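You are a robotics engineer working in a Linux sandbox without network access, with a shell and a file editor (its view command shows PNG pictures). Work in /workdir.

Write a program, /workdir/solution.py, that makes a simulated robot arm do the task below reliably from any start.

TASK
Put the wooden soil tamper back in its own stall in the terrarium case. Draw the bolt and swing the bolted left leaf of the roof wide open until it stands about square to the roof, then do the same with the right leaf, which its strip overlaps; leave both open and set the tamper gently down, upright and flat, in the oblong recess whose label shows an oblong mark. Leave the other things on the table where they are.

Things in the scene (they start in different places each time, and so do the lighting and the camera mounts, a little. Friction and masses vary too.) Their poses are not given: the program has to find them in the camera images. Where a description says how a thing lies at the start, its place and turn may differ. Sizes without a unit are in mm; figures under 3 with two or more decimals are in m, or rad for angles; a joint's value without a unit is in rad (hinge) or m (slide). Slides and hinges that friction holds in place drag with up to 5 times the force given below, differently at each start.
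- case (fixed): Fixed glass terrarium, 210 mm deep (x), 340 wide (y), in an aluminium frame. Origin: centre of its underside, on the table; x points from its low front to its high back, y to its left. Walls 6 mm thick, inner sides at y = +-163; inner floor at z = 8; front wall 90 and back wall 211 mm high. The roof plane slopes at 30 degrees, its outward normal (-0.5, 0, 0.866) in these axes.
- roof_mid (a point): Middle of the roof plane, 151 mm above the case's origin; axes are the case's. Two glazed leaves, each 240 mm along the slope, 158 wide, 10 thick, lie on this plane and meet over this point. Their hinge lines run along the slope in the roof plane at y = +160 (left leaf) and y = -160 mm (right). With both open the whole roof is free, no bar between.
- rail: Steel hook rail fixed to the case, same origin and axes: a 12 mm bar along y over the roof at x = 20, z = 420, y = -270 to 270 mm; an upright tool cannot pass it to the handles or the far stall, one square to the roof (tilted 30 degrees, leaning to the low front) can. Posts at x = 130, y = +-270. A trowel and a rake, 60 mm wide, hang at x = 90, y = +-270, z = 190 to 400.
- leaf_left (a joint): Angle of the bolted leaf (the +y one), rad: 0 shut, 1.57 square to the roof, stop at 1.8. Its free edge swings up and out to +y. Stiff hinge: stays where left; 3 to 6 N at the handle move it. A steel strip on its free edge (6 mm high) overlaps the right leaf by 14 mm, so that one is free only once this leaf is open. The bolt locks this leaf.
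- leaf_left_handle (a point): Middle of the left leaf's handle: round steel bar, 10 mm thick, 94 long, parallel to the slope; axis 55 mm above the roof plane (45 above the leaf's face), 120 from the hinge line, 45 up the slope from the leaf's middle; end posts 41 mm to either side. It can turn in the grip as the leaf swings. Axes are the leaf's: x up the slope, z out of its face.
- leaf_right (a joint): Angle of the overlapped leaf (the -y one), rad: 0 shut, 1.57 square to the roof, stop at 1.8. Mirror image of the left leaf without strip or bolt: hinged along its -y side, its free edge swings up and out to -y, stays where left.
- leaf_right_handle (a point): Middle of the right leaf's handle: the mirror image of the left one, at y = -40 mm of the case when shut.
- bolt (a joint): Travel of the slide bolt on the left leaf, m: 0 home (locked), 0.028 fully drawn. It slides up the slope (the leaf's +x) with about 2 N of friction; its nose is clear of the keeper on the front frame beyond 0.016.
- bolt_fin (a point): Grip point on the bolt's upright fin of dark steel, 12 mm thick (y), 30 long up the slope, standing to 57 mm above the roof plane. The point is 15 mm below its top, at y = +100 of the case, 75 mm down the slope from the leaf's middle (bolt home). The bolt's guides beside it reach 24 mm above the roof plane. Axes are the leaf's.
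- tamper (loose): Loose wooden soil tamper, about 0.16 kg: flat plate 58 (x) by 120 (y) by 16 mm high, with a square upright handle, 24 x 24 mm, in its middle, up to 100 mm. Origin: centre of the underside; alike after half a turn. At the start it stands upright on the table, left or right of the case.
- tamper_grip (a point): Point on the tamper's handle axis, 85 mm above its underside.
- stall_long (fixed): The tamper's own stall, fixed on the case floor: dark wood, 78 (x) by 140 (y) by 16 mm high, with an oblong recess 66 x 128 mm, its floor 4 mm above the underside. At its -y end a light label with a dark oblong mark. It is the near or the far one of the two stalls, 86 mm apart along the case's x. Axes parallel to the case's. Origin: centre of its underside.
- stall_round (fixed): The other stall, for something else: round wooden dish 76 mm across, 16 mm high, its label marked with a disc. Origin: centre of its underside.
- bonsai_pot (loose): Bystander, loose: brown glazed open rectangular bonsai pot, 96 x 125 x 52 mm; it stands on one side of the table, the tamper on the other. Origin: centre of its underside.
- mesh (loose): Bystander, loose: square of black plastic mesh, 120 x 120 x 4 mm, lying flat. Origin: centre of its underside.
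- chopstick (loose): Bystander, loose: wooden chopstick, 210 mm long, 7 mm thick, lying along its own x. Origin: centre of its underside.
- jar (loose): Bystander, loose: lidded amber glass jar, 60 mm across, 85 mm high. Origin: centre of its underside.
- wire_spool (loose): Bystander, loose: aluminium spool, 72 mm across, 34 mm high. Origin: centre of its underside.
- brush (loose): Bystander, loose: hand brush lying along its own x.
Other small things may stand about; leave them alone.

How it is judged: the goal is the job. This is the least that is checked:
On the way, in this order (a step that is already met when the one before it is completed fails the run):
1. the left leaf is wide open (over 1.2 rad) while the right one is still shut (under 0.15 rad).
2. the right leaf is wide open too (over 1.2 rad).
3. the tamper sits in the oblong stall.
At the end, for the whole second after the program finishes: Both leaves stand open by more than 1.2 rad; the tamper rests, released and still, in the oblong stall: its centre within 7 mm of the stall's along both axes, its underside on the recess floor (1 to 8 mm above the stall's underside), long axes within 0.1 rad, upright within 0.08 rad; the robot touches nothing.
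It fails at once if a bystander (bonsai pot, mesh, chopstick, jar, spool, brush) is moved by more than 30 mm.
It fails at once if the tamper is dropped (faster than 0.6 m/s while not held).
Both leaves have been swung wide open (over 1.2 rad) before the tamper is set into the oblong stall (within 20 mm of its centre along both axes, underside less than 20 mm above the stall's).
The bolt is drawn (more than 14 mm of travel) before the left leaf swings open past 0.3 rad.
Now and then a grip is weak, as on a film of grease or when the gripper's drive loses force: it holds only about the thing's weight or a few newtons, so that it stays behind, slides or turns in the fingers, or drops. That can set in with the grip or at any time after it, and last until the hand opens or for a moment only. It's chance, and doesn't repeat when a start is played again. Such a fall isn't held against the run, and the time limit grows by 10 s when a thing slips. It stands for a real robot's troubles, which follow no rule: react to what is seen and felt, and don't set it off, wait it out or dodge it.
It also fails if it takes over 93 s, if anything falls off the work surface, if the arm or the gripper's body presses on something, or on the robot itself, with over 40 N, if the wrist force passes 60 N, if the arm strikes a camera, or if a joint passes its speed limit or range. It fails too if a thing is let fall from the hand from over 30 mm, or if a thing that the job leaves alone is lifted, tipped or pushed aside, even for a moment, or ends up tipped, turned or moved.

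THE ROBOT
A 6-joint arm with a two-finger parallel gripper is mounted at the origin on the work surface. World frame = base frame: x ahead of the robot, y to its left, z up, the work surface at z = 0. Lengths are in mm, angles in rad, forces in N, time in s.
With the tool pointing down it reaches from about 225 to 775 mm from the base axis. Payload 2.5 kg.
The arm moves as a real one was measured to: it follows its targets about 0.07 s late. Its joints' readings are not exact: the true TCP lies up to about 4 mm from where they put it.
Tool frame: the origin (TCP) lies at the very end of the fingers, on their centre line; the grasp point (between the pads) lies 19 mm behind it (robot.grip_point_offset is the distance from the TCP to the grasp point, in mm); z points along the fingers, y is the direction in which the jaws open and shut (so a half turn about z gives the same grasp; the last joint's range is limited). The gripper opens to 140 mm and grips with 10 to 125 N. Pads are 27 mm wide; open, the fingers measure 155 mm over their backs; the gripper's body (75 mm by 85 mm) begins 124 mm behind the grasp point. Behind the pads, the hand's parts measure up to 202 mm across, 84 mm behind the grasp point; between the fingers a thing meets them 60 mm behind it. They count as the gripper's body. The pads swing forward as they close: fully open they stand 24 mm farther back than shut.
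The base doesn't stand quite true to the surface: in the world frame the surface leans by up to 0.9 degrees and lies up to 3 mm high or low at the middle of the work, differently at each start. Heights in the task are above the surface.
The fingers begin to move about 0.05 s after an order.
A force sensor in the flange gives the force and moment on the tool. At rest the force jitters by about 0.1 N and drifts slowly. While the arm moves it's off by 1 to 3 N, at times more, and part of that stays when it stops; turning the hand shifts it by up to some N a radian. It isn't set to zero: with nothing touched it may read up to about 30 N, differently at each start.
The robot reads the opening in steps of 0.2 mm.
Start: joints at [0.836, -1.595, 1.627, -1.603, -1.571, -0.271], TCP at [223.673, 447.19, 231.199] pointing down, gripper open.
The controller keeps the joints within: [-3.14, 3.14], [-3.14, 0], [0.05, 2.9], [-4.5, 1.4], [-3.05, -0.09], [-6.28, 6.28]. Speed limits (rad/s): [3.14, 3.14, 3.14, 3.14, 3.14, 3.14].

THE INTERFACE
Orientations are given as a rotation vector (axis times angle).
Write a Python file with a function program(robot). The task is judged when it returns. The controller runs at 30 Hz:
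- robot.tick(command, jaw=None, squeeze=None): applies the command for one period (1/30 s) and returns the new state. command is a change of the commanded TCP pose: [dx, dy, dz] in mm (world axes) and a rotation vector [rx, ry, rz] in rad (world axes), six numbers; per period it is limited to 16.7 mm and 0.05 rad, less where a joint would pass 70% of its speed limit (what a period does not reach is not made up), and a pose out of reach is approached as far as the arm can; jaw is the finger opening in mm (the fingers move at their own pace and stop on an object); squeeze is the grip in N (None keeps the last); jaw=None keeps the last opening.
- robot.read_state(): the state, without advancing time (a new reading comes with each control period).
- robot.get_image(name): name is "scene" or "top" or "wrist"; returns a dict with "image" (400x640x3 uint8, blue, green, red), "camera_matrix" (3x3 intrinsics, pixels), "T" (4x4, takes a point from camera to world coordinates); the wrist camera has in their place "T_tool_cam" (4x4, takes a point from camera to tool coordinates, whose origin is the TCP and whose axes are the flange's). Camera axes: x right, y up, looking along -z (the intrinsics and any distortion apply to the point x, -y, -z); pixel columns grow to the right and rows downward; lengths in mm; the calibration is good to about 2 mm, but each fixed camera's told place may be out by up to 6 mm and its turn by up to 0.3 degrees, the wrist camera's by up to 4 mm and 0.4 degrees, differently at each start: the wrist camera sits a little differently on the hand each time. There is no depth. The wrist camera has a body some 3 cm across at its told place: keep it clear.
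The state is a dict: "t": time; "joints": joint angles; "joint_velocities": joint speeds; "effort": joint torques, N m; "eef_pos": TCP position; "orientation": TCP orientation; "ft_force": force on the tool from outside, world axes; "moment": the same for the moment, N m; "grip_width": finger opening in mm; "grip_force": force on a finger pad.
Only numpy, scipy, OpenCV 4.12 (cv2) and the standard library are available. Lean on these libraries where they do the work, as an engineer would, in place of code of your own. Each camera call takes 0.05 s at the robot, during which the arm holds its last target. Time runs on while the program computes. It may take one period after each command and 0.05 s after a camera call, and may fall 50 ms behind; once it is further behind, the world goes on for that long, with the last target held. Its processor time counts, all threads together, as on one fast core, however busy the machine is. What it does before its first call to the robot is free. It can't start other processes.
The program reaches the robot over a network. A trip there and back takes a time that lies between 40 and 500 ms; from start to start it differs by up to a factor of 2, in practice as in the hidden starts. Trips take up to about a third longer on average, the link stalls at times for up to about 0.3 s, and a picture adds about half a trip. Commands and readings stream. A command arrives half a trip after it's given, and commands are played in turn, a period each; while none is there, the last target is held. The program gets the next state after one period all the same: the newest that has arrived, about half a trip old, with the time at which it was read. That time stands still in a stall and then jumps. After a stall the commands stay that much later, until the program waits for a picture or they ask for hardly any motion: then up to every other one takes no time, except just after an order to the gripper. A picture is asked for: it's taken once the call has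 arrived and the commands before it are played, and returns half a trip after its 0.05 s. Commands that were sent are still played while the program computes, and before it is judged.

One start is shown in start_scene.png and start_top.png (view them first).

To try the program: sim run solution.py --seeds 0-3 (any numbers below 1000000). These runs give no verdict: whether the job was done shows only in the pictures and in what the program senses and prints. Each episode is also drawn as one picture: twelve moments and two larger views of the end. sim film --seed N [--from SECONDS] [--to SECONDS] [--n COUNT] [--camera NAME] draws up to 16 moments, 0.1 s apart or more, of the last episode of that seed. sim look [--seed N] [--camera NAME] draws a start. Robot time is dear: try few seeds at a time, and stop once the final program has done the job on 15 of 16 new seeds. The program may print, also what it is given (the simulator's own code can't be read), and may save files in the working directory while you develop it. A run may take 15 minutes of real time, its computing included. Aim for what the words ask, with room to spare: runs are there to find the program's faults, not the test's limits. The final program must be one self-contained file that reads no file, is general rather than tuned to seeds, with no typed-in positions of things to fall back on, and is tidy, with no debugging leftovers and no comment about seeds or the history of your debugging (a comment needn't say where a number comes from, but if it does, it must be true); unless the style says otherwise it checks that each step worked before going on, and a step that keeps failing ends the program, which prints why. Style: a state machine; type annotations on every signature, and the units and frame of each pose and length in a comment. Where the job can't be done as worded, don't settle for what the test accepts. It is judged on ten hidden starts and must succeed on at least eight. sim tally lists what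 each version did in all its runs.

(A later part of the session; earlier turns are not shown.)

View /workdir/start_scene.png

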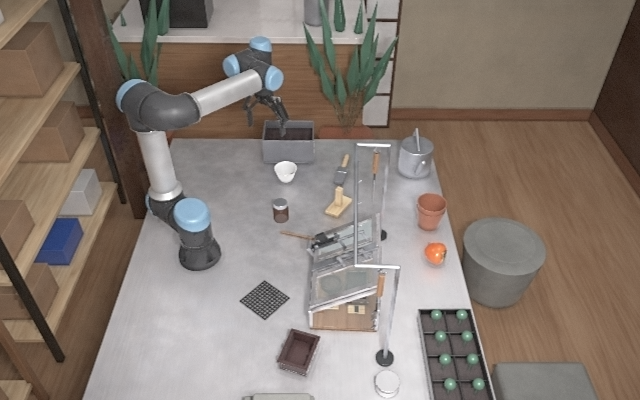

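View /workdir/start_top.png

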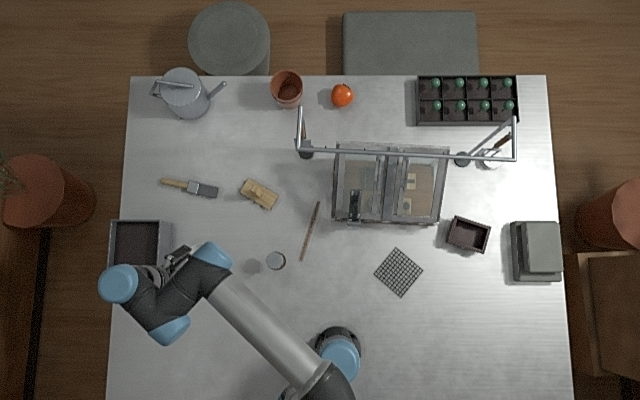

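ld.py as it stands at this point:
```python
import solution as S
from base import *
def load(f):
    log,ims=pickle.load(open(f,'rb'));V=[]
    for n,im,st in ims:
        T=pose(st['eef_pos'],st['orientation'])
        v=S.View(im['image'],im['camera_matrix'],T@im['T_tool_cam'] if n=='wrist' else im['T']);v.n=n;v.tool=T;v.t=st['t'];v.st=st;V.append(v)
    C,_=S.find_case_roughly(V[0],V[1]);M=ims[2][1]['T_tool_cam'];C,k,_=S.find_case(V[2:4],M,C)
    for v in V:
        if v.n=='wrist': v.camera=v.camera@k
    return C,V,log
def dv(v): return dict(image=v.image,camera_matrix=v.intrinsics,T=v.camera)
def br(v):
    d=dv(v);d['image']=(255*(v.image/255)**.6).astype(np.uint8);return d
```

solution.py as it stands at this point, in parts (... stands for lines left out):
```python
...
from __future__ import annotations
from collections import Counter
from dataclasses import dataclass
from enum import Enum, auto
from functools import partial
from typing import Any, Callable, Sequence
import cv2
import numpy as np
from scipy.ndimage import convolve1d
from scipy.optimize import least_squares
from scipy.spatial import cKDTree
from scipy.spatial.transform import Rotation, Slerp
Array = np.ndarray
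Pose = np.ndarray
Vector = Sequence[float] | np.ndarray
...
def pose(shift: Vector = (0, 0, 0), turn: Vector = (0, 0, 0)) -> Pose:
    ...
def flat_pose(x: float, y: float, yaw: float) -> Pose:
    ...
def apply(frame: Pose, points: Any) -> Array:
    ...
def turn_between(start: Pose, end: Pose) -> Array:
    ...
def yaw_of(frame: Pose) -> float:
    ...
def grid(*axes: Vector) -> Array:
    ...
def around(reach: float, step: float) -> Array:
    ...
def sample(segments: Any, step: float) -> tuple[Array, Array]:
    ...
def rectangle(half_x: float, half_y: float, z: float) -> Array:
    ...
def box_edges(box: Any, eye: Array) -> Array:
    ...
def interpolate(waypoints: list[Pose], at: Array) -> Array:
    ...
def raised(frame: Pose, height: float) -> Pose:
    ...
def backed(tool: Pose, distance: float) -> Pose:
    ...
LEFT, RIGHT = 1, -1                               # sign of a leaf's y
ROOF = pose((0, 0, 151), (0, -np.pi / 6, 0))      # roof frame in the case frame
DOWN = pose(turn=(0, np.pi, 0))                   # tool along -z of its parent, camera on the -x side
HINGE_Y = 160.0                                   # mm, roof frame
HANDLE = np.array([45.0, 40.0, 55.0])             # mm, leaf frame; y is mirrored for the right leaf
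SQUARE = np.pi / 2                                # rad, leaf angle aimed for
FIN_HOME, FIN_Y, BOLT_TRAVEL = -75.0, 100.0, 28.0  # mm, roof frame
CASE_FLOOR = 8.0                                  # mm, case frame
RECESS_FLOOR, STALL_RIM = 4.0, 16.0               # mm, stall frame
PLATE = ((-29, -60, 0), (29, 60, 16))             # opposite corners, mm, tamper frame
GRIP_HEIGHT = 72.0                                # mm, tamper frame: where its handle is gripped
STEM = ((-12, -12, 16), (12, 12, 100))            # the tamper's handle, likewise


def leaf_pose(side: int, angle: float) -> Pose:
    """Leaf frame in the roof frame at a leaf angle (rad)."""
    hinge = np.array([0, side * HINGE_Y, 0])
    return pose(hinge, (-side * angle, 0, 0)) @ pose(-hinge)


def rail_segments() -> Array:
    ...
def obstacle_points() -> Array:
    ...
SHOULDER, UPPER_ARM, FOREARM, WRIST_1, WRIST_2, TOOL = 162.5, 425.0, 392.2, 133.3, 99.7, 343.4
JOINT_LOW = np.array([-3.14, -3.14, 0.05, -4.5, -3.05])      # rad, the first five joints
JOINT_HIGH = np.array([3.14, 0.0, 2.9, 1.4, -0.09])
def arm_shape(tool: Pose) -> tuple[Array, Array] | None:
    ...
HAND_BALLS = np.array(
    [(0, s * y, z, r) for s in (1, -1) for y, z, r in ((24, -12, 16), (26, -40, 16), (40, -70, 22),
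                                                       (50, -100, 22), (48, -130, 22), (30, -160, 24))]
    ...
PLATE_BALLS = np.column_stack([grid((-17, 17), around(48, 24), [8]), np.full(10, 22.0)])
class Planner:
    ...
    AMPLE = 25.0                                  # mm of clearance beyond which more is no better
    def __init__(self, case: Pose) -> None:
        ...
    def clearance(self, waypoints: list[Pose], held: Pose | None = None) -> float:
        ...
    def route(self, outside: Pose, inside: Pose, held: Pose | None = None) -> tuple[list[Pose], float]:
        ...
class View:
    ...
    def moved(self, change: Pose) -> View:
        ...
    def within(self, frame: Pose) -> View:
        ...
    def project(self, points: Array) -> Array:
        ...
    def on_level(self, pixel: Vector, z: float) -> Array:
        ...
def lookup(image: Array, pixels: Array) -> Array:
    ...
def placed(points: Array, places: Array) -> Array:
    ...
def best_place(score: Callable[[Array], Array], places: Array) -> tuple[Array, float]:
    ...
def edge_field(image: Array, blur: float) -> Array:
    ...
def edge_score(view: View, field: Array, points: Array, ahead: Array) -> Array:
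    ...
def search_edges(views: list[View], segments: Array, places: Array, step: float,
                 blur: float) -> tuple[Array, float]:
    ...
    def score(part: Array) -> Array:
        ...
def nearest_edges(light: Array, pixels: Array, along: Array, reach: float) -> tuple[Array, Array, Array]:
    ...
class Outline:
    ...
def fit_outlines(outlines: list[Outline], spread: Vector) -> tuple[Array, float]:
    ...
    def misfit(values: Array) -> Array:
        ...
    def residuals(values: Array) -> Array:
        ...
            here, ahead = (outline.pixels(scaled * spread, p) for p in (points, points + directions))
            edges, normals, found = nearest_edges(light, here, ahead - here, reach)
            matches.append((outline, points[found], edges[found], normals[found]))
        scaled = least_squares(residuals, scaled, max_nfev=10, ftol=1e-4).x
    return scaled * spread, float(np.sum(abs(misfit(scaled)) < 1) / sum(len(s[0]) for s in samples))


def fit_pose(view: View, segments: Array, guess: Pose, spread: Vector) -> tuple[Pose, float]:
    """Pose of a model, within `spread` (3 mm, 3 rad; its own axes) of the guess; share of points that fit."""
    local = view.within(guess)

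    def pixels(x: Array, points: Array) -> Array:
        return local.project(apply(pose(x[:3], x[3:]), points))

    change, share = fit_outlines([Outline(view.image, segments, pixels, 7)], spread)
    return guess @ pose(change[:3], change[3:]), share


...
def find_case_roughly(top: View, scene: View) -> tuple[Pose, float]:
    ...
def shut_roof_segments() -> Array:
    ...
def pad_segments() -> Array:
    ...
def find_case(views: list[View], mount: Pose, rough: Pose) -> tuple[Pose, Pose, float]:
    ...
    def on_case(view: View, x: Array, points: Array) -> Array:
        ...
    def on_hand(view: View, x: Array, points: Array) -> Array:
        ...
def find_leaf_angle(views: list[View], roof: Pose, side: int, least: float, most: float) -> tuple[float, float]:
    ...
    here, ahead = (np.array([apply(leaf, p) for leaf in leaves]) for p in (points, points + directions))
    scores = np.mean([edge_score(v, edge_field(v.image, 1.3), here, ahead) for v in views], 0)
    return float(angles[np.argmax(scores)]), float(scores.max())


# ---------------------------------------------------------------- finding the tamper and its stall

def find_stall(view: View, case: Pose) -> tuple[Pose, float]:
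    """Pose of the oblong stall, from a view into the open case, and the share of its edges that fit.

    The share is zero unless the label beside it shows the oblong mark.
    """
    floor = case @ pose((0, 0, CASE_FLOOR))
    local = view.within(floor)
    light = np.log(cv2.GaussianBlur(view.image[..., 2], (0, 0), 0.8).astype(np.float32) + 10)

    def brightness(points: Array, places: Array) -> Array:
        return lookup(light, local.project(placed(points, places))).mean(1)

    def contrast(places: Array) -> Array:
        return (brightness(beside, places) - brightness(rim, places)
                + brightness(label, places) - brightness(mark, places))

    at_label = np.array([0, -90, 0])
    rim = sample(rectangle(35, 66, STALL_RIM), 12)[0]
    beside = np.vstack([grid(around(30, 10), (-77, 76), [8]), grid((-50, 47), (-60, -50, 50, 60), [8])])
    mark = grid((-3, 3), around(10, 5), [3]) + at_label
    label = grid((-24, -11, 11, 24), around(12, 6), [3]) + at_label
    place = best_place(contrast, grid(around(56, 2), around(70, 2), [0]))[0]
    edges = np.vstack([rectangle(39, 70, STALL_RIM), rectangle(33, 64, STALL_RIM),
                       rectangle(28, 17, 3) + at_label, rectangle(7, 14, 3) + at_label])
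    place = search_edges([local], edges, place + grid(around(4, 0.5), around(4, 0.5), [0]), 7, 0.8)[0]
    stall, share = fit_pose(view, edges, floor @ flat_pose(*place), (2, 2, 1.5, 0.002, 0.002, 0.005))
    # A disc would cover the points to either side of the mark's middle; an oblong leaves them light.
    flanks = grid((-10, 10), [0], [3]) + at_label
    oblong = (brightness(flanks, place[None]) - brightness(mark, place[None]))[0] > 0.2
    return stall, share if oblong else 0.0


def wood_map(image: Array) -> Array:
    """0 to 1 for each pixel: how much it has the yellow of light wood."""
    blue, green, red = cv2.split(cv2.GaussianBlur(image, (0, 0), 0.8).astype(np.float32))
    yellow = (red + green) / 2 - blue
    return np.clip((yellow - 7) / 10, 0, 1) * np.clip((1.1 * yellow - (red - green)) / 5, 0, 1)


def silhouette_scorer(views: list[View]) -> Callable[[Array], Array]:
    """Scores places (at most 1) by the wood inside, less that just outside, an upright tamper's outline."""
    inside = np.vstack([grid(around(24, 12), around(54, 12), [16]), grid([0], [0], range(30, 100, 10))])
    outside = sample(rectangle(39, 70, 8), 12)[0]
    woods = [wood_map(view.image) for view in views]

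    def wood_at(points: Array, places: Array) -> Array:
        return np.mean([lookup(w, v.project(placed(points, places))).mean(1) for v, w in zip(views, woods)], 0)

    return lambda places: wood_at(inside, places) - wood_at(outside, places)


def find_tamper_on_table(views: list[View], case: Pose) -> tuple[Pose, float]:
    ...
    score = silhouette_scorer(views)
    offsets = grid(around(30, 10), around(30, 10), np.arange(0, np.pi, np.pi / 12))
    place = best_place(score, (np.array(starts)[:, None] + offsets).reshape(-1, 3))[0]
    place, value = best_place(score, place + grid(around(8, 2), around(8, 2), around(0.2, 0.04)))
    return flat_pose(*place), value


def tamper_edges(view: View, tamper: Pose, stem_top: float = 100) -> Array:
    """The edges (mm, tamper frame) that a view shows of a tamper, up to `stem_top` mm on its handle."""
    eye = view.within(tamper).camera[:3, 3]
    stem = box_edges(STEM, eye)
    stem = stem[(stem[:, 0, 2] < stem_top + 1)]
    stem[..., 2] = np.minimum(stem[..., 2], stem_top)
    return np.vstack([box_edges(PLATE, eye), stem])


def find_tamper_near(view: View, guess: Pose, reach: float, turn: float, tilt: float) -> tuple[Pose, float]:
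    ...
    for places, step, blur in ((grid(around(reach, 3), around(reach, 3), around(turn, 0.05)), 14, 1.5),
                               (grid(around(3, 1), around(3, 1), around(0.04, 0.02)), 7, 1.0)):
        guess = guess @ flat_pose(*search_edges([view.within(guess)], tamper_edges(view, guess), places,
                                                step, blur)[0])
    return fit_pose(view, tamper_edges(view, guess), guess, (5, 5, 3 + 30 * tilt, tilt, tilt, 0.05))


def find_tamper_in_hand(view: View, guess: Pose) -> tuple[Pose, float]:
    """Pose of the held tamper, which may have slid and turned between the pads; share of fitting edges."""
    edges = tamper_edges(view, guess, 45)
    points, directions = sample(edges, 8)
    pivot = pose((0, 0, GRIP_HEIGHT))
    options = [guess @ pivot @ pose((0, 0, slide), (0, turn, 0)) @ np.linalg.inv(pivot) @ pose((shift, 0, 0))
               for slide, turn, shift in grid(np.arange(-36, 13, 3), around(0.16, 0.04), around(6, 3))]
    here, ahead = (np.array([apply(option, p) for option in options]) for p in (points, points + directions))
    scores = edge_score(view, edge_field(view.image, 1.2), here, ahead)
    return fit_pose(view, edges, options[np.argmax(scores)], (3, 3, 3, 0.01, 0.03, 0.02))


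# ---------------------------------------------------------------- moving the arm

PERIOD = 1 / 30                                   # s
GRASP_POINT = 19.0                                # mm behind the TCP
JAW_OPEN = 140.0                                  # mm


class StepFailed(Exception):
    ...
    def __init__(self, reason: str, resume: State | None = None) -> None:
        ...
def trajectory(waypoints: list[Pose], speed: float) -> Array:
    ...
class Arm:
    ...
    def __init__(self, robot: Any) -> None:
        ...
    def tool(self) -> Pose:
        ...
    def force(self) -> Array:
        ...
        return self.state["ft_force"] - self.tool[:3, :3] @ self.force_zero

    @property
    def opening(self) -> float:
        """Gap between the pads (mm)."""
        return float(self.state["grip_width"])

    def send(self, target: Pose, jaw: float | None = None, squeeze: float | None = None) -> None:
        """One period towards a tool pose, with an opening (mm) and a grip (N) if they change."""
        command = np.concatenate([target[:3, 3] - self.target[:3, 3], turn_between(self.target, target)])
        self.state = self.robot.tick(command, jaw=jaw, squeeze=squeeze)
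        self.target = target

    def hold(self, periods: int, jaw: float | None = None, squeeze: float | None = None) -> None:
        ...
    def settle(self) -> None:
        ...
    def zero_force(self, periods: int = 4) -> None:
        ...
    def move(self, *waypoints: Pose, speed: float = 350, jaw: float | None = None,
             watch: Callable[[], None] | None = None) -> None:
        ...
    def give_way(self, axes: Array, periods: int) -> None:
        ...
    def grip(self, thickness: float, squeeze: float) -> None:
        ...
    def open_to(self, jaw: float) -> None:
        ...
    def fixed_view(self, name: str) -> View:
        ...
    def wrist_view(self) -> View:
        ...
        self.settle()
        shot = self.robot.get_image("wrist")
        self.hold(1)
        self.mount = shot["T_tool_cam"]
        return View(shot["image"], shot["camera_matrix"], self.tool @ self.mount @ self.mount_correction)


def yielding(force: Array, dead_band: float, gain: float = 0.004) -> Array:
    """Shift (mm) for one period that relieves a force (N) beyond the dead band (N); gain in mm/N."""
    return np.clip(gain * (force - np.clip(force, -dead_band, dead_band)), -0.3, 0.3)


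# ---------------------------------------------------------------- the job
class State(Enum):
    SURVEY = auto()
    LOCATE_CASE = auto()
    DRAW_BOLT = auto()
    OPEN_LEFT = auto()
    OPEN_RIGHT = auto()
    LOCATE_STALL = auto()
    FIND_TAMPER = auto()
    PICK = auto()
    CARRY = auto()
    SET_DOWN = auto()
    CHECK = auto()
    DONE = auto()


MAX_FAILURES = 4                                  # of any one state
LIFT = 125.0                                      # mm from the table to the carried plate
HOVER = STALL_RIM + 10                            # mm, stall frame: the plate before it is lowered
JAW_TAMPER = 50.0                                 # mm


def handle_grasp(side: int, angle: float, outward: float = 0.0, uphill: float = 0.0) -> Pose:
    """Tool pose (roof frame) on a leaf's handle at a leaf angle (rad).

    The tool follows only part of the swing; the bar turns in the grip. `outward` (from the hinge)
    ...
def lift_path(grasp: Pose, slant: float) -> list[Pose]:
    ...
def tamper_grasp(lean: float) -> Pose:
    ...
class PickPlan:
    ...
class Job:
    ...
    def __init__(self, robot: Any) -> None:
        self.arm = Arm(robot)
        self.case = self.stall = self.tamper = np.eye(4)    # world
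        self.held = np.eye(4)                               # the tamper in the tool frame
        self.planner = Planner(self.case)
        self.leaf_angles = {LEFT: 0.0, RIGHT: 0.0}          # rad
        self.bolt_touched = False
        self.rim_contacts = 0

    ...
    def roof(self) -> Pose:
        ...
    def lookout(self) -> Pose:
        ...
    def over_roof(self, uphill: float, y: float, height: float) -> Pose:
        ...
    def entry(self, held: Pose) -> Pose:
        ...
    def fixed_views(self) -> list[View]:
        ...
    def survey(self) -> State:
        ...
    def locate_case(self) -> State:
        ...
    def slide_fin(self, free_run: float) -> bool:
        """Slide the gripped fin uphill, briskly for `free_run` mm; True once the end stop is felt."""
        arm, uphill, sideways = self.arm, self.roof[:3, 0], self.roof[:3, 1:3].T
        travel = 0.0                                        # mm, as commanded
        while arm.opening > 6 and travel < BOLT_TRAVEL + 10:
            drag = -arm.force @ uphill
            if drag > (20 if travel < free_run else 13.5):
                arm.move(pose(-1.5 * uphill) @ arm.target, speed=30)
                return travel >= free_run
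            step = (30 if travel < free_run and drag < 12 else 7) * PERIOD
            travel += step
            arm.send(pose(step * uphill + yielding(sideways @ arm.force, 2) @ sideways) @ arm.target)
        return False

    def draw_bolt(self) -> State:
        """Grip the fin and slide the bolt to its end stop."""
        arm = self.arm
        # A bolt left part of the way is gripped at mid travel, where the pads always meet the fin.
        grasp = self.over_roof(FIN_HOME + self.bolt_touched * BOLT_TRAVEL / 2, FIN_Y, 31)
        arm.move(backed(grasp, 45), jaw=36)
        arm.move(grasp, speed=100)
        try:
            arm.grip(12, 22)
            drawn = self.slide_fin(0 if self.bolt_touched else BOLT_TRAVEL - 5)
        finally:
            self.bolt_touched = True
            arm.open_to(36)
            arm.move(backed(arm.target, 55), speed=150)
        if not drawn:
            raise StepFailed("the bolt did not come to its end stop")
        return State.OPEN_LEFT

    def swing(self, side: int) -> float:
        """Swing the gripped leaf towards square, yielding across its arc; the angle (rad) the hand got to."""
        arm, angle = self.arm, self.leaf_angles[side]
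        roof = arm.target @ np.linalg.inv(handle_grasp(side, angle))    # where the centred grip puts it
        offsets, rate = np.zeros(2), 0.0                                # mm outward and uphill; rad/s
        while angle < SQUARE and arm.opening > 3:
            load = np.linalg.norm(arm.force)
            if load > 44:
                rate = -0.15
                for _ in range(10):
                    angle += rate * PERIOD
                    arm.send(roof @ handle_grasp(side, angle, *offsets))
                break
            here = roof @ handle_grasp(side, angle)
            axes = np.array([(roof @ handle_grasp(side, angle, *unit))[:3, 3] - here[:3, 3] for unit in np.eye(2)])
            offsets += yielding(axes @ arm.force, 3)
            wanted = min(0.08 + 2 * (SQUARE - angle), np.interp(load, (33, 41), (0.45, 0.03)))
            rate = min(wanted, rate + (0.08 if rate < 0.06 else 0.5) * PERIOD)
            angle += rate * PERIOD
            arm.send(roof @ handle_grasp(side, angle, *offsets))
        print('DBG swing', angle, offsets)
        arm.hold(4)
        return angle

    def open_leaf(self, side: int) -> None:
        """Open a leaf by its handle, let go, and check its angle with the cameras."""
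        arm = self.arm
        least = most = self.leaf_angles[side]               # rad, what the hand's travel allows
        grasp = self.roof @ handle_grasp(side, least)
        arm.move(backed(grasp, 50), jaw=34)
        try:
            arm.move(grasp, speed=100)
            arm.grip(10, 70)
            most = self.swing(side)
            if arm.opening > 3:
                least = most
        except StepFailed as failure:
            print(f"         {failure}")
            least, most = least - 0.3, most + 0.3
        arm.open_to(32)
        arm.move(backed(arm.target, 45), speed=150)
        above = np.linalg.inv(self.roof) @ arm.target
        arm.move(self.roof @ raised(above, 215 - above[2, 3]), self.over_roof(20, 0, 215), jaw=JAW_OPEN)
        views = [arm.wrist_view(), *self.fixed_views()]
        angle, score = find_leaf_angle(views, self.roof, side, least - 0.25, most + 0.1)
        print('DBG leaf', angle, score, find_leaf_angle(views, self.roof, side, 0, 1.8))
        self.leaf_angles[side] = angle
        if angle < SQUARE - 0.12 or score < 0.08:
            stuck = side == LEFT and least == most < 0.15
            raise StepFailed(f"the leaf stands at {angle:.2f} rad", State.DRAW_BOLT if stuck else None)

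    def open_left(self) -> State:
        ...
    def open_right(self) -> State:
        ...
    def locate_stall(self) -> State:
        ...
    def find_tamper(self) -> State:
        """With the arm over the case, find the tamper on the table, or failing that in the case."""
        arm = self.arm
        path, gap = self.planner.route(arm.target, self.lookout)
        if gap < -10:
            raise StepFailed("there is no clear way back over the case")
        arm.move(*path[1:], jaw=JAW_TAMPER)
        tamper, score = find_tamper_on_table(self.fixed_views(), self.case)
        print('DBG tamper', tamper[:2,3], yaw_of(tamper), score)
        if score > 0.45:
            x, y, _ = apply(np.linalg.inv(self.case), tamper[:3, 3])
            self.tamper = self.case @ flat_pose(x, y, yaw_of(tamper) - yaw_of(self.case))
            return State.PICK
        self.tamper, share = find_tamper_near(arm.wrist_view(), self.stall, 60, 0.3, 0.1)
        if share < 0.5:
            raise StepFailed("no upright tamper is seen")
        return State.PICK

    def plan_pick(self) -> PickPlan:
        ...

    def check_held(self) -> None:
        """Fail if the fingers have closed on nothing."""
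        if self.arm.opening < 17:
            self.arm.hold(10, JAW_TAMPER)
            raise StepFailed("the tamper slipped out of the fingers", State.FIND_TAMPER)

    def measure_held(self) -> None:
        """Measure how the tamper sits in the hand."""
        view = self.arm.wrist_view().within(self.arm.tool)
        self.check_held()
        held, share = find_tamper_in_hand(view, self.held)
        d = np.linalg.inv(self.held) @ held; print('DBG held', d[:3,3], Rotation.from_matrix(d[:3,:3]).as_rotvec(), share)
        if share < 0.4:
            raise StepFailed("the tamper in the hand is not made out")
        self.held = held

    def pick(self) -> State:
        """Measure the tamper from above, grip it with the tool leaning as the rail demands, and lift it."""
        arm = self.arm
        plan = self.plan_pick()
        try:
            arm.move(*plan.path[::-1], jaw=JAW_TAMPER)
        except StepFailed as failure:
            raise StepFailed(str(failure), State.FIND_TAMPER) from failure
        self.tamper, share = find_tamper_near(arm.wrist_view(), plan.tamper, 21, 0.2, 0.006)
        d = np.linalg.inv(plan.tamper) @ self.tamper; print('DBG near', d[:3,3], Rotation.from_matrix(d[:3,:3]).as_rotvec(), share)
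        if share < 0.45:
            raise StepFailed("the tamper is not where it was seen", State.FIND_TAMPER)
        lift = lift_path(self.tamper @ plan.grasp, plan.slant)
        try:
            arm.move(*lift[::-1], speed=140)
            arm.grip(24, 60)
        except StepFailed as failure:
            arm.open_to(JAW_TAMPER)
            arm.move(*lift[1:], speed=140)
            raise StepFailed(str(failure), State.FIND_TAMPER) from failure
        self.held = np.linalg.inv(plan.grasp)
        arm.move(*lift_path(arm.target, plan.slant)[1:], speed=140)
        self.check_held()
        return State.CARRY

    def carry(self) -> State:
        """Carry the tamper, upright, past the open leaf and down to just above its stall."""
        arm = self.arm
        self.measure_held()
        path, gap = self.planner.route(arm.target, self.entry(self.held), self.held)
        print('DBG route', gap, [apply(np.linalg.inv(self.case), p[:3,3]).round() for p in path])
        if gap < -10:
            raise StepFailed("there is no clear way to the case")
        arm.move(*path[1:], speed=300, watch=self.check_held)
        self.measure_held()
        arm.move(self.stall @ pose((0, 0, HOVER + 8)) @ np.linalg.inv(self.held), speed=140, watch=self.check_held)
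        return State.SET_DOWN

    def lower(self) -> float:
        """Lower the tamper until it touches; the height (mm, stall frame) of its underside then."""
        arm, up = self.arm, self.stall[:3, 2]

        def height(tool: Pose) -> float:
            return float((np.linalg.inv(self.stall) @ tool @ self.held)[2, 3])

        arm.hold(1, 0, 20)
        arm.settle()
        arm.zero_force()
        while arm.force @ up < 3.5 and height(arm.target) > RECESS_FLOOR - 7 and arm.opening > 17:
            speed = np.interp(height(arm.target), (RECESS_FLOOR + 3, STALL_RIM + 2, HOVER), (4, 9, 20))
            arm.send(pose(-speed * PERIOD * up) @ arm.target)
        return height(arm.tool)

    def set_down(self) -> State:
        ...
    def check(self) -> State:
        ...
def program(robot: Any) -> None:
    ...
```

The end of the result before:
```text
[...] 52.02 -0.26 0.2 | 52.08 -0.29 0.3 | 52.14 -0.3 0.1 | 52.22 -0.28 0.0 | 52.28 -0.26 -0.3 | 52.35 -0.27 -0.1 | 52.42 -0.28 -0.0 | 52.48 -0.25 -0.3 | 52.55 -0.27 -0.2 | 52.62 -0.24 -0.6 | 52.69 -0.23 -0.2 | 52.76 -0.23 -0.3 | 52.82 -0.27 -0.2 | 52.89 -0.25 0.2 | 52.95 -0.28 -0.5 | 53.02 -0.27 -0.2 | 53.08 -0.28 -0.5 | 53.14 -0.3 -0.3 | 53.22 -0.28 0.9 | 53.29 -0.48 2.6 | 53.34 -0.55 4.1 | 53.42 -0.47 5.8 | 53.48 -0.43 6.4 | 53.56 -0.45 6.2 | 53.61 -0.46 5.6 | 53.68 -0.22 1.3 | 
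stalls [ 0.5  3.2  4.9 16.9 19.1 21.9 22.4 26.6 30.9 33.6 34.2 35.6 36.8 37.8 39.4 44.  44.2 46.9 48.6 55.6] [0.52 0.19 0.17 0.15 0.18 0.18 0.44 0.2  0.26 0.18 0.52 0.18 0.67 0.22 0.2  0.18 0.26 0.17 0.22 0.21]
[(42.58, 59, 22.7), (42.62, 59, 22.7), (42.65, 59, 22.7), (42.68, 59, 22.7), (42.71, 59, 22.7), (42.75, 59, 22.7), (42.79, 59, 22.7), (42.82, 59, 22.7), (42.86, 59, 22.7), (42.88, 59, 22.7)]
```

```bash
cd /workdir; cat > e2.py <<'E'
exec(open('ed.py').read())
rep('''PLATE = ((-29, -60, 0), (29, 60, 16))             # opposite corners, mm, tamper frame
GRIP_HEIGHT = 72.0                                # mm, tamper frame: where its handle is gripped
STEM = ((-12, -12, 16), (12, 12, 100))            # the tamper's handle, likewise
''','''GRIP_HEIGHT = 72.0                                # mm, tamper frame: where its handle is gripped
# Opposite corners (mm, tamper frame) of the tamper's plate and handle, less a little for their rounded edges.
PLATE = ((-28.6, -59.6, 0.4), (28.6, 59.6, 15.6))
STEM = ((-11.6, -11.6, 16), (11.6, 11.6, 99.6))
''')
rep('''def fit_pose(view: View, segments: Array, guess: Pose, spread: Vector) -> tuple[Pose, float]:''','''def fit_pose(view: View, segments: Array, guess: Pose, spread: Vector) -> tuple[Pose, float]:''')
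rep('''    edges = np.vstack([rectangle(39, 70, STALL_RIM), rectangle(33, 64, STALL_RIM),
                       rectangle(28, 17, 3) + at_label, rectangle(7, 14, 3) + at_label])
''','''    edges = np.vstack([rectangle(39, 70, STALL_RIM), rectangle(33, 64, STALL_RIM), label_edges()])
''')
rep("    at_label = np.array([0, -90, 0])\n","")
s=s.replace("+ at_label","+ LABEL")
rep("GRIP_HEIGHT = 72","LABEL = np.array([0.0, -90.0, 0.0])               # mm, stall frame: middle of the label's underside\nGRIP_HEIGHT = 72")
rep("def find_stall(",'''def label_edges() -> Array:
    """Edges (mm, stall frame) of the stall's label and of the oblong mark on it."""
    return np.vstack([rectangle(28, 17, 3), rectangle(7, 14, 3)]) + LABEL


def find_stall(''')
rep("def wood_map(",'''def refine_stall(view: View, stall: Pose) -> tuple[Pose, float]:
    """Pose of the stall from the parts that the tamper, held over it, leaves in view; share that fits."""
    edges = [[(x, -66, z), (x, 66, z)] for x, z in ((-39, 0), (-39, STALL_RIM), (-33, STALL_RIM))]
    edges += [[(-37, y, STALL_RIM), (-10, y, STALL_RIM)] for y in (-70, -64, 64, 70)]
    return fit_pose(view, np.vstack([edges, label_edges()]), stall, (1.5, 1.5, 1, 0.002, 0.002, 0.004))


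def wood_map(''')
between("def silhouette_scorer(","def tamper_edges",'''def find_tamper_on_table(view: View, case: Pose) -> tuple[Pose, float]:
    """Rough pose of the upright tamper beside the case, from a fixed camera, and its score (at most 1)."""
    wood = wood_map(view.image)
    cores = cv2.morphologyEx((wood > 0.5).astype(np.uint8), cv2.MORPH_OPEN, np.ones((5, 5)))
    starts = []
    for centre in cv2.connectedComponentsWithStats(cores)[3][1:]:
        point = view.on_level(centre, 16)
        x, y, _ = apply(np.linalg.inv(case), point)
        if point[0] > 0 and np.hypot(*point[:2]) < 850 and (abs(x) > 130 or abs(y) > 195):
            starts.append((*point[:2], 0))
    if not starts:
        return np.eye(4), 0.0
    inside = np.vstack([grid(around(24, 12), around(54, 12), [16]), grid([0], [0], range(30, 100, 10))])
    outside = sample(rectangle(39, 70, 8), 12)[0]

    def score(places: Array) -> Array:
        within, without = (lookup(wood, view.project(placed(p, places))).mean(1) for p in (inside, outside))
        return within - without

    offsets = grid(around(30, 10), around(30, 10), np.arange(0, np.pi, np.pi / 12))
    place = best_place(score, (np.array(starts)[:, None] + offsets).reshape(-1, 3))[0]
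    place, value = best_place(score, place + grid(around(8, 2), around(8, 2), around(0.2, 0.04)))
    return flat_pose(*place), value


''')
between("def find_tamper_in_hand(","# ---------------------------------------------------------------- moving",'''def find_tamper_in_hand(view: View, gripped: Pose) -> tuple[Pose, float]:
    """Pose of the held tamper, which may have slid or turned from how it was gripped; share that fits."""
    edges = tamper_edges(view, gripped, 45)
    points, directions = sample(edges, 8)
    options = []
    for slide, offset in grid(np.arange(-40, 9, 2), around(16, 1)):
        # The plate's turn hardly shows. Up to 3 mm of offset is taken as an off-centre grip, the rest as turn.
        shift = np.clip(offset, -3, 3)
        options.append(gripped @ pose((shift, 0, GRIP_HEIGHT), (0, (shift - offset) / GRIP_HEIGHT, 0))
                       @ pose((0, 0, slide - GRIP_HEIGHT)))
    here, ahead = (np.array([apply(option, p) for option in options]) for p in (points, points + directions))
    scores = edge_score(view, edge_field(view.image, 1.0), here, ahead)
    return fit_pose(view, edges, options[np.argmax(scores)], (3, 1, 3, 0.004, 0.004, 0.008))


''')
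rep('''    def send(self, target''','''    def lead(self, direction: Array) -> float:
        """How far (mm) the commanded TCP is ahead of the measured one along a world direction."""
        return float((self.target[:3, 3] - self.state["eef_pos"]) @ direction)

    def creep(self, direction: Array, speed: float) -> float:
        """Step (mm) for one period at `speed` mm/s; none while the readings lag, so that contact stays soft."""
        return speed * PERIOD if self.lead(direction) < 0.4 + 0.2 * speed else 0.0

    def send(self, target''')
between("    def lead(","    def send(",'''    def creep(self, direction: Array, speed: float) -> float:
        """Step (mm) for one period at `speed` mm/s along a world direction.

        It is zero while the measured TCP lags far behind, so that a late reading cannot make a contact hard.
        """
        lag = (self.target[:3, 3] - self.state["eef_pos"]) @ direction
        return speed * PERIOD if lag < 0.8 + 0.2 * speed else 0.0

''')
rep('''        while arm.opening > 6 and travel < BOLT_TRAVEL + 10:
            drag = -arm.force @ uphill
''','''        for _ in range(300):
            drag = -arm.force @ uphill
            if arm.opening < 6 or travel > BOLT_TRAVEL + 10:
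                break
''')
rep("step = (30 if travel < free_run and drag < 12 else 7) * PERIOD","step = arm.creep(uphill, 30 if travel < free_run and drag < 12 else 5)")
rep("BOLT_TRAVEL - 5)","BOLT_TRAVEL - 4)")
rep("arm.grip(12, 22)","arm.grip(12, 18)")
rep("arm.grip(10, 70)","arm.grip(10, 55)")
rep("arm.grip(24, 60)","arm.grip(24, 50)")
rep("gain: float = 0.004","gain: float = 0.005")
rep('''            angle += rate * PERIOD
            arm.send(roof @ handle_grasp(side, angle, *offsets))
        print''','''            angle += rate * PERIOD
            offsets[0] += BAR_ROLL * rate * PERIOD * (0.4 < angle < 1.4)
            arm.send(roof @ handle_grasp(side, angle, *offsets))
        print''')
rep("JAW_TAMPER = 50.0 ","BAR_ROLL = 3.0                                    # mm/rad that a handle rolls along the pad that pushes it\nJAW_TAMPER = 50.0 ")
rep('''        tamper, score = find_tamper_on_table(self.fixed_views(), self.case)
''','''        tamper, score = max((find_tamper_on_table(view, self.case) for view in self.fixed_views()),
                            key=lambda found: found[1])
''')
rep("plan.tamper, 21, 0.2","plan.tamper, 27, 0.2")
between("    def measure_held(","    def pick(",'''    def measure_held(self) -> View:
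        """Measure how the tamper sits in the hand; returns the picture."""
        view = self.arm.wrist_view()
        self.check_held()
        held, share = find_tamper_in_hand(view.within(self.arm.tool), self.gripped)
        d = np.linalg.inv(self.gripped) @ held; print('DBG held', d[:3,3], Rotation.from_matrix(d[:3,:3]).as_rotvec(), share)
        if share < 0.4:
            raise StepFailed("the tamper in the hand is not made out")
        self.held = held
        return view

''')
rep("self.held = np.linalg.inv(plan.grasp)","self.gripped = self.held = np.linalg.inv(plan.grasp)")
rep("self.held = np.eye(4)                               # the tamper in the tool frame","self.gripped = self.held = np.eye(4)                # tamper in the tool frame: as planned, as last seen")
rep('''        arm.hold(1, 0, 20)
''','')
between("        while arm.force @ up < 3.5","        return height(arm.tool)",'''        for _ in range(300):
            if arm.force @ up > 3.5 or height(arm.target) < RECESS_FLOOR - 7 or arm.opening < 17:
                break
            speed = np.interp(height(arm.target), (RECESS_FLOOR + 1, STALL_RIM + 2, HOVER), (5, 9, 20))
            arm.send(pose(-arm.creep(-up, speed) * up) @ arm.target)
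''')
rep('''        self.measure_held()
        nudge''','''        stall, share = refine_stall(self.measure_held(), self.stall)
        print('DBG restall', (np.linalg.inv(self.stall) @ stall)[:3,3], share)
        if share > 0.4:
            self.stall = stall
        nudge''')
save()
E
python3 e2.py; cat > t9.py <<'E'
from ld import *
import sys
for f in sys.argv[1:]:
    C,V,_=load(f);W=[v for v in V if v.n=='wrist'];G=S.tamper_grasp(np.radians(30))
    st,q=S.find_stall(W[4],C);s2,q=S.refine_stall(W[-2],st);print('stall',(np.linalg.inv(C)@st)[:3,3],(np.linalg.inv(st)@s2)[:3,3],q)
    for v in W[-4:-1]:
        T,q=S.find_tamper_in_hand(v.within(v.tool),np.linalg.inv(G));print(v.t,(G@T)[:3,3],Ro.from_matrix((G@T)[:3,:3]).as_rotvec(),q)
    log=_;low=min((l[3] for l in log if l[3]['t']>50),key=lambda s:s['eef_pos'][2]);print('placed',(np.linalg.inv(s2)@pose(low['eef_pos'],low['orientation'])@T)[:3,3])
    T,q=S.find_tamper_near(W[-1],st@pose((0,0,4)),12,.1,.03);print('check',(np.linalg.inv(st)@T)[:3,3],q)
    print([S.find_tamper_on_table(v,C)[1] for v in V if v.n!='wrist'][-2:])
E
python3 t9.py d/run_220226636.pk d/run_220222505.pk d/run_220223936.pk
```

```text
stall [ 39.633 -11.901   9.447] [-0.189  0.095  0.713] 0.7477477477477478
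43.7333 [-1.627  0.009  4.491] [0.    0.003 0.004] 0.8089887640449438
47.3583 [-1.78  -0.028  4.445] [0.001 0.002 0.005] 0.5730337078651685
48.9917 [-1.652 -0.02   4.385] [-0.001  0.002  0.006] 0.6404494382022472
placed [-1.046 -0.244  3.283]
check [-4.804  0.01   4.899] 0.656
[0.8070977330207825, 0.4695599377155304]
stall [42.448  3.017  8.734] [ 0.206 -0.134  0.51 ] 0.9009009009009009
44.1917 [-0.44  -0.396  1.229] [ 0.001 -0.003 -0.004] 0.6404494382022472
46.8833 [ 0.863 -0.491 -0.289] [-0.002 -0.001  0.003] 0.7415730337078652
48.55 [ 0.539 -0.453  0.164] [-0.001 -0.001  0.003] 0.6629213483146067
placed [-1.64  -0.004  2.013]
check [-3.684  0.329  5.245] 0.696
[0.7783725261688232, 0.8047303557395935]
stall [ 44.817 -10.139   8.673] [-0.427  0.018  0.705] 0.9009009009009009
43.7083 [-0.912 -0.328 -0.26 ] [-0.001 -0.001 -0.003] 0.8426966292134831
47.1333 [-0.987 -0.509  0.096] [ 0.    -0.004 -0.003] 0.6741573033707865
48.7917 [-1.341 -0.422  0.417] [-0.    -0.002 -0.003] 0.7865168539325843
placed [-1.339 -0.235  3.155]
check [-1.566  0.527  4.291] 0.704
[0.9843164682388306, 0.5649747252464294]
```

```bash
cd /workdir; cat solution.py wrap.py > dev.py; sim run dev.py --seeds 19,37,49,24,26,39 | grep -v "DBG rough\|SURVEY\|LOCATE_CASE" | cut -c1-170
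```

```text
seed 19: ran (59.45 s, 1.58 s of it while the program computed)
  peaks (forces smoothed over 0.04 s; joint_speed as a share of its limit): {'wrist_N': 24.11, 'joint_speed': 0.52}
  printed:
    DBG fine [510.729 -60.613   3.337] [ 0.004  0.001 -0.127] [ 4.327  1.926 -0.133] 0.7052401746724891
      5.1 s  DRAW_BOLT
     11.1 s  OPEN_LEFT
    DBG swing 1.5723205834227032 [ 3.01  -1.146]
    DBG leaf 1.5523205834227034 0.27741650298640663 (1.55, 0.2765886489587047)
     22.7 s  OPEN_RIGHT
    DBG swing 1.5723205834227032 [ 4.899 -0.889]
    DBG leaf 1.4923205834227034 0.3413257254001027 (1.49, 0.3420285751361496)
     34.1 s  LOCATE_STALL
    DBG stall [-42.368   5.038   7.281] 0.7662337662337663
     36.0 s  FIND_TAMPER
    DBG tamper [557.722 282.346] 1.1271975511965977 0.9629244804382324
     36.5 s  PICK
    DBG gap 17.723445457817178
    DBG near [ 7.116 -2.066 -1.205] [0.006 0.005 0.017] 0.824
     44.9 s  CARRY
    DBG held [-0.122  0.626  1.574] [ 0.002  0.004 -0.005] 0.8764044943820225
    DBG route 25.0 [array([ -5., 329., 181.]), array([-150.,  290.,  410.]), array([-120.,   70.,  410.]), array([-23.,  -0., 191.])]
    DBG held [-0.535  0.79   1.478] [ 0.004 -0.001 -0.006] 0.7752808988764045
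     50.8 s  SET_DOWN
    DBG held [-0.222  0.271  1.159] [-0.002  0.002 -0.007] 0.7752808988764045
    DBG restall [-0.484  0.274  0.155] 0.7117117117117117
    DBG down 2.387710959169681
     57.5 s  CHECK
    DBG check [-0.129  0.159  0.015] [ 0.005 -0.004 -0.   ] 0.64
     58.0 s  both leaves are open and the tamper stands in its stall
    LOG d/run_220481088.pk
seed 37: ran (39.68 s, 0.81 s of it while the program computed)
  peaks (forces smoothed over 0.04 s; joint_speed as a share of its limit): {'wrist_N': 27.32, 'joint_speed': 0.52}
  printed:
    DBG fine [515.759 -13.915   0.27 ] [-0.012  0.001  0.076] [ 1.243  0.675 -0.969] 0.740174672489083
      5.0 s  DRAW_BOLT
     11.3 s  OPEN_LEFT
    DBG swing 1.5723205834227032 [1.983 0.29 ]
    DBG leaf 1.5723205834227034 0.2921411158561604 (1.57, 0.29059016072673)
     22.6 s  OPEN_RIGHT
    DBG swing 1.5723205834227032 [ 5.949 -0.919]
    DBG leaf 1.5723205834227034 0.33592324765452597 (1.57, 0.3344221808412617)
     34.1 s  LOCATE_STALL
    DBG stall [-45.136  -2.673   8.758] 0.0
             no oblong stall with an oblong mark is seen
     36.0 s  LOCATE_STALL
    DBG stall [-45.395  -2.712   8.73 ] 0.0
             no oblong stall with an oblong mark is seen
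     36.8 s  LOCATE_STALL
    DBG stall [-44.891  -2.746   8.243] 0.0
             no oblong stall with an oblong mark is seen
     37.5 s  LOCATE_STALL
    DBG stall [-44.785  -2.781   8.103] 0.0
             no oblong stall with an oblong mark is seen
    Giving up: LOCATE_STALL failed 4 times, last because no oblong stall with an oblong mark is seen.
    LOG d/run_220445070.pk
seed 49: ran (56.23 s, 1.0 s of it while the program computed)
  peaks (forces smoothed over 0.04 s; joint_speed as a share of its limit): {'wrist_N': 22.48, 'joint_speed': 0.51}
  printed:
    DBG fine [666.749  58.611   2.734] [0.004 0.007 0.051] [-0.401 -0.716 -4.484] 0.7641921397379913
      4.5 s  DRAW_BOLT
     11.2 s  OPEN_LEFT
    DBG swing 1.5723205834227032 [2.903 0.238]
    DBG leaf 1.5523205834227034 0.33161393884344775 (1.55, 0.3321101274228371)
     22.2 s  OPEN_RIGHT
    DBG swing 1.5723205834227032 [ 4.979 -2.357]
    DBG leaf 1.5623205834227034 0.3621401437610923 (1.56, 0.36255760432857725)
     33.6 s  LOCATE_STALL
    DBG stall [43.18  -9.627  9.179] 0.8506493506493507
     35.2 s  FIND_TAMPER
    DBG tamper [555.421 349.722] 0.3417993877991495 0.967365562915802
     35.7 s  PICK
    DBG gap 13.391484039046091
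    DBG near [-0.766 -0.111  0.8  ] [-0.002 -0.005  0.01 ] 0.56
     43.1 s  CARRY
    DBG held [ 2.732 -0.129 -0.801] [-0.003 -0.     0.004] 0.6853932584269663
    DBG route 14.72788009144761 [array([-85., 301., 184.]), array([-250.,  290.,  270.]), array([-220.,   70.,  270.]), array([-24.,  -0., 194.])]
    DBG held [ 2.031 -0.141 -0.503] [-0.002 -0.    -0.002] 0.7303370786516854
     47.8 s  SET_DOWN
    DBG held [ 1.796 -0.213 -0.356] [-0.    -0.001  0.   ] 0.6067415730337079
    DBG restall [ 0.145 -0.67   0.053] 0.8018018018018018
    DBG down 2.3858192253112094
     54.1 s  CHECK
    DBG check [-0.706  0.716 -1.016] [ 0.007 -0.021 -0.   ] 0.672
     54.8 s  both leaves are open and the tamper stands in its stall
    LOG d/run_220486799.pk
seed 24: ran (56.68 s, 1.29 s of it while the program computed)
  peaks (forces smoothed over 0.04 s; joint_speed as a share of its limit): {'wrist_N': 24.6, 'joint_speed': 0.51}
  printed:
    DBG fine [640.027  70.039   3.904] [ 0.009 -0.001  0.013] [ 4.032 -2.383 -3.328] 0.7991266375545851
      4.5 s  DRAW_BOLT
     11.2 s  OPEN_LEFT
    DBG swing 1.5723205834227032 [ 2.966 -0.087]
    DBG leaf 1.5723205834227034 0.2552858149387294 (1.57, 0.25589720619998746)
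     22.2 s  OPEN_RIGHT
    DBG swing 1.5723205834227032 [ 5.186 -1.861]
    DBG leaf 1.5023205834227034 0.3033401359215683 (1.5, 0.30280772024851416)
     33.8 s  LOCATE_STALL
    DBG stall [45.075  6.93   8.845] 0.8441558441558441
     35.6 s  FIND_TAMPER
    DBG tamper [ 400.704 -452.5  ] 0.0 0.8883076906204224
     36.1 s  PICK
    DBG near [ 2.657 15.508 -0.988] [ 0.     0.003 -0.009] 0.712
     43.4 s  CARRY
    DBG held [ 3.861 -0.093 -3.827] [-0.001 -0.015  0.   ] 0.6292134831460674
    DBG route 25.0 [array([-234., -503.,  180.]), array([-250., -290.,  200.]), array([-220.,  -70.,  200.]), array([-28.,   0., 194.])]
    DBG held [ 2.968 -0.558 -3.393] [-0.002 -0.015  0.   ] 0.7865168539325843
     48.3 s  SET_DOWN
    DBG held [ 2.799 -0.62  -3.132] [ 0.002 -0.028 -0.002] 0.6853932584269663
    DBG restall [-0.141 -0.101  0.758] 0.918918918918919
    DBG down 2.958197907188712
     54.6 s  CHECK
    DBG check [-0.037  0.588 -0.384] [ 0.011 -0.025  0.006] 0.792
     55.3 s  both leaves are open and the tamper stands in its stall
    LOG d/run_220471014.pk
seed 26: ran (56.33 s, 0.78 s of it while the program computed)
  peaks (forces smoothed over 0.04 s; joint_speed as a share of its limit): {'wrist_N': 23.84, 'joint_speed': 0.52}
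  printed:
    DBG fine [596.229 -25.653  -0.233] [-0.009  0.009  0.076] [ 1.692  4.151 -3.442] 0.7751091703056768
      4.7 s  DRAW_BOLT
     11.2 s  OPEN_LEFT
    DBG swing 1.5723205834227032 [2.543 0.013]
    DBG leaf 1.5623205834227034 0.2981532606502952 (1.56, 0.2972998537269134)
     22.2 s  OPEN_RIGHT
    DBG swing 1.5723205834227032 [ 5.247 -1.823]
    DBG leaf 1.5623205834227034 0.34656871088781943 (1.56, 0.34760529707383503)
     33.6 s  LOCATE_STALL
    DBG stall [-41.25    0.284   7.875] 0.7987012987012987
     35.2 s  FIND_TAMPER
    DBG tamper [544.07  341.762] 0.38179938779914946 0.9846852421760559
     35.7 s  PICK
    DBG near [10.385 -0.416 -1.43 ] [-0.001 -0.005  0.018] 0.688
     43.2 s  CARRY
    DBG held [0.434 0.104 0.445] [-0.001  0.001  0.003] 0.7303370786516854
    DBG route 25.0 [array([ -9., 374., 178.]), array([-150.,  290.,  410.]), array([-120.,   70.,  410.]), array([-28.,  -0., 189.])]
    DBG held [-0.174 -0.004  1.118] [ 0.    -0.002  0.001] 0.6853932584269663
     48.0 s  SET_DOWN
    DBG held [-0.605  0.005  1.746] [-0.001 -0.003 -0.002] 0.7191011235955056
    DBG restall [-0.88   0.78  -0.022] 0.6126126126126126
    DBG down 2.840691119463081
     54.6 s  CHECK
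    DBG check [ 1.179 -0.947 -0.884] [ 0.007 -0.018  0.002] 0.824
     55.0 s  both leaves are open and the tamper stands in its stall
    LOG d/run_220558690.pk
seed 39: ran (57.18 s, 0.73 s of it while the program computed)
  peaks (forces smoothed over 0.04 s; joint_speed as a share of its limit): {'wrist_N': 20.45, 'joint_speed': 0.52}
  printed:
    DBG fine [499.87  -80.836   1.213] [ 0.005 -0.005 -0.046] [-0.794 -0.95  -3.919] 0.7620087336244541
      4.8 s  DRAW_BOLT
     11.2 s  OPEN_LEFT
    DBG swing 1.5723205834227032 [3.045 0.156]
    DBG leaf 1.5423205834227034 0.32608896819715544 (1.54, 0.3261724960913355)
     22.6 s  OPEN_RIGHT
    DBG swing 1.5723205834227032 [ 4.719 -1.504]
    DBG leaf 1.5623205834227034 0.3789432147898509 (1.56, 0.37905348515979825)
     34.1 s  LOCATE_STALL
    DBG stall [-42.755   6.642   7.537] 0.8571428571428571
     35.9 s  FIND_TAMPER
    DBG tamper [433.01  471.697] 1.348996938995747 0.9620590806007385
     36.3 s  PICK
    DBG near [4.158 1.277 1.804] [-0.002  0.002 -0.013] 0.728
     44.2 s  CARRY
    DBG held [-0.764 -0.489  1.1  ] [-0.002  0.002 -0.001] 0.7303370786516854
    DBG route 25.0 [array([-91., 563., 182.]), array([-150.,  290.,  410.]), array([-120.,   70.,  410.]), array([-25.,   0., 189.])]
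    DBG held [-1.682 -0.368  1.82 ] [0.    0.    0.003] 0.6853932584269663
     49.3 s  SET_DOWN
    DBG held [-1.856 -0.636  2.088] [-0.001 -0.002  0.004] 0.8089887640449438
    DBG restall [0.631 0.781 0.763] 0.6126126126126126
    DBG down 3.3221577058248855
     55.5 s  CHECK
    DBG check [-0.144 -0.437 -0.608] [ 0.012 -0.012  0.001] 0.696
     55.8 s  both leaves are open and the tamper stands in its stall
    LOG d/run_220570476.pk
seed 19 drawn, picture: /workdir/pics/film_15_19.png
seed 24 drawn, picture: /workdir/pics/film_15_24.png
seed 26 drawn, picture: /workdir/pics/film_15_26.png
seed 37 drawn, picture: /workdir/pics/film_15_37.png
seed 39 drawn, picture: /workdir/pics/film_15_39.png
seed 49 drawn, picture: /workdir/pics/film_15_49.png
6 run
```

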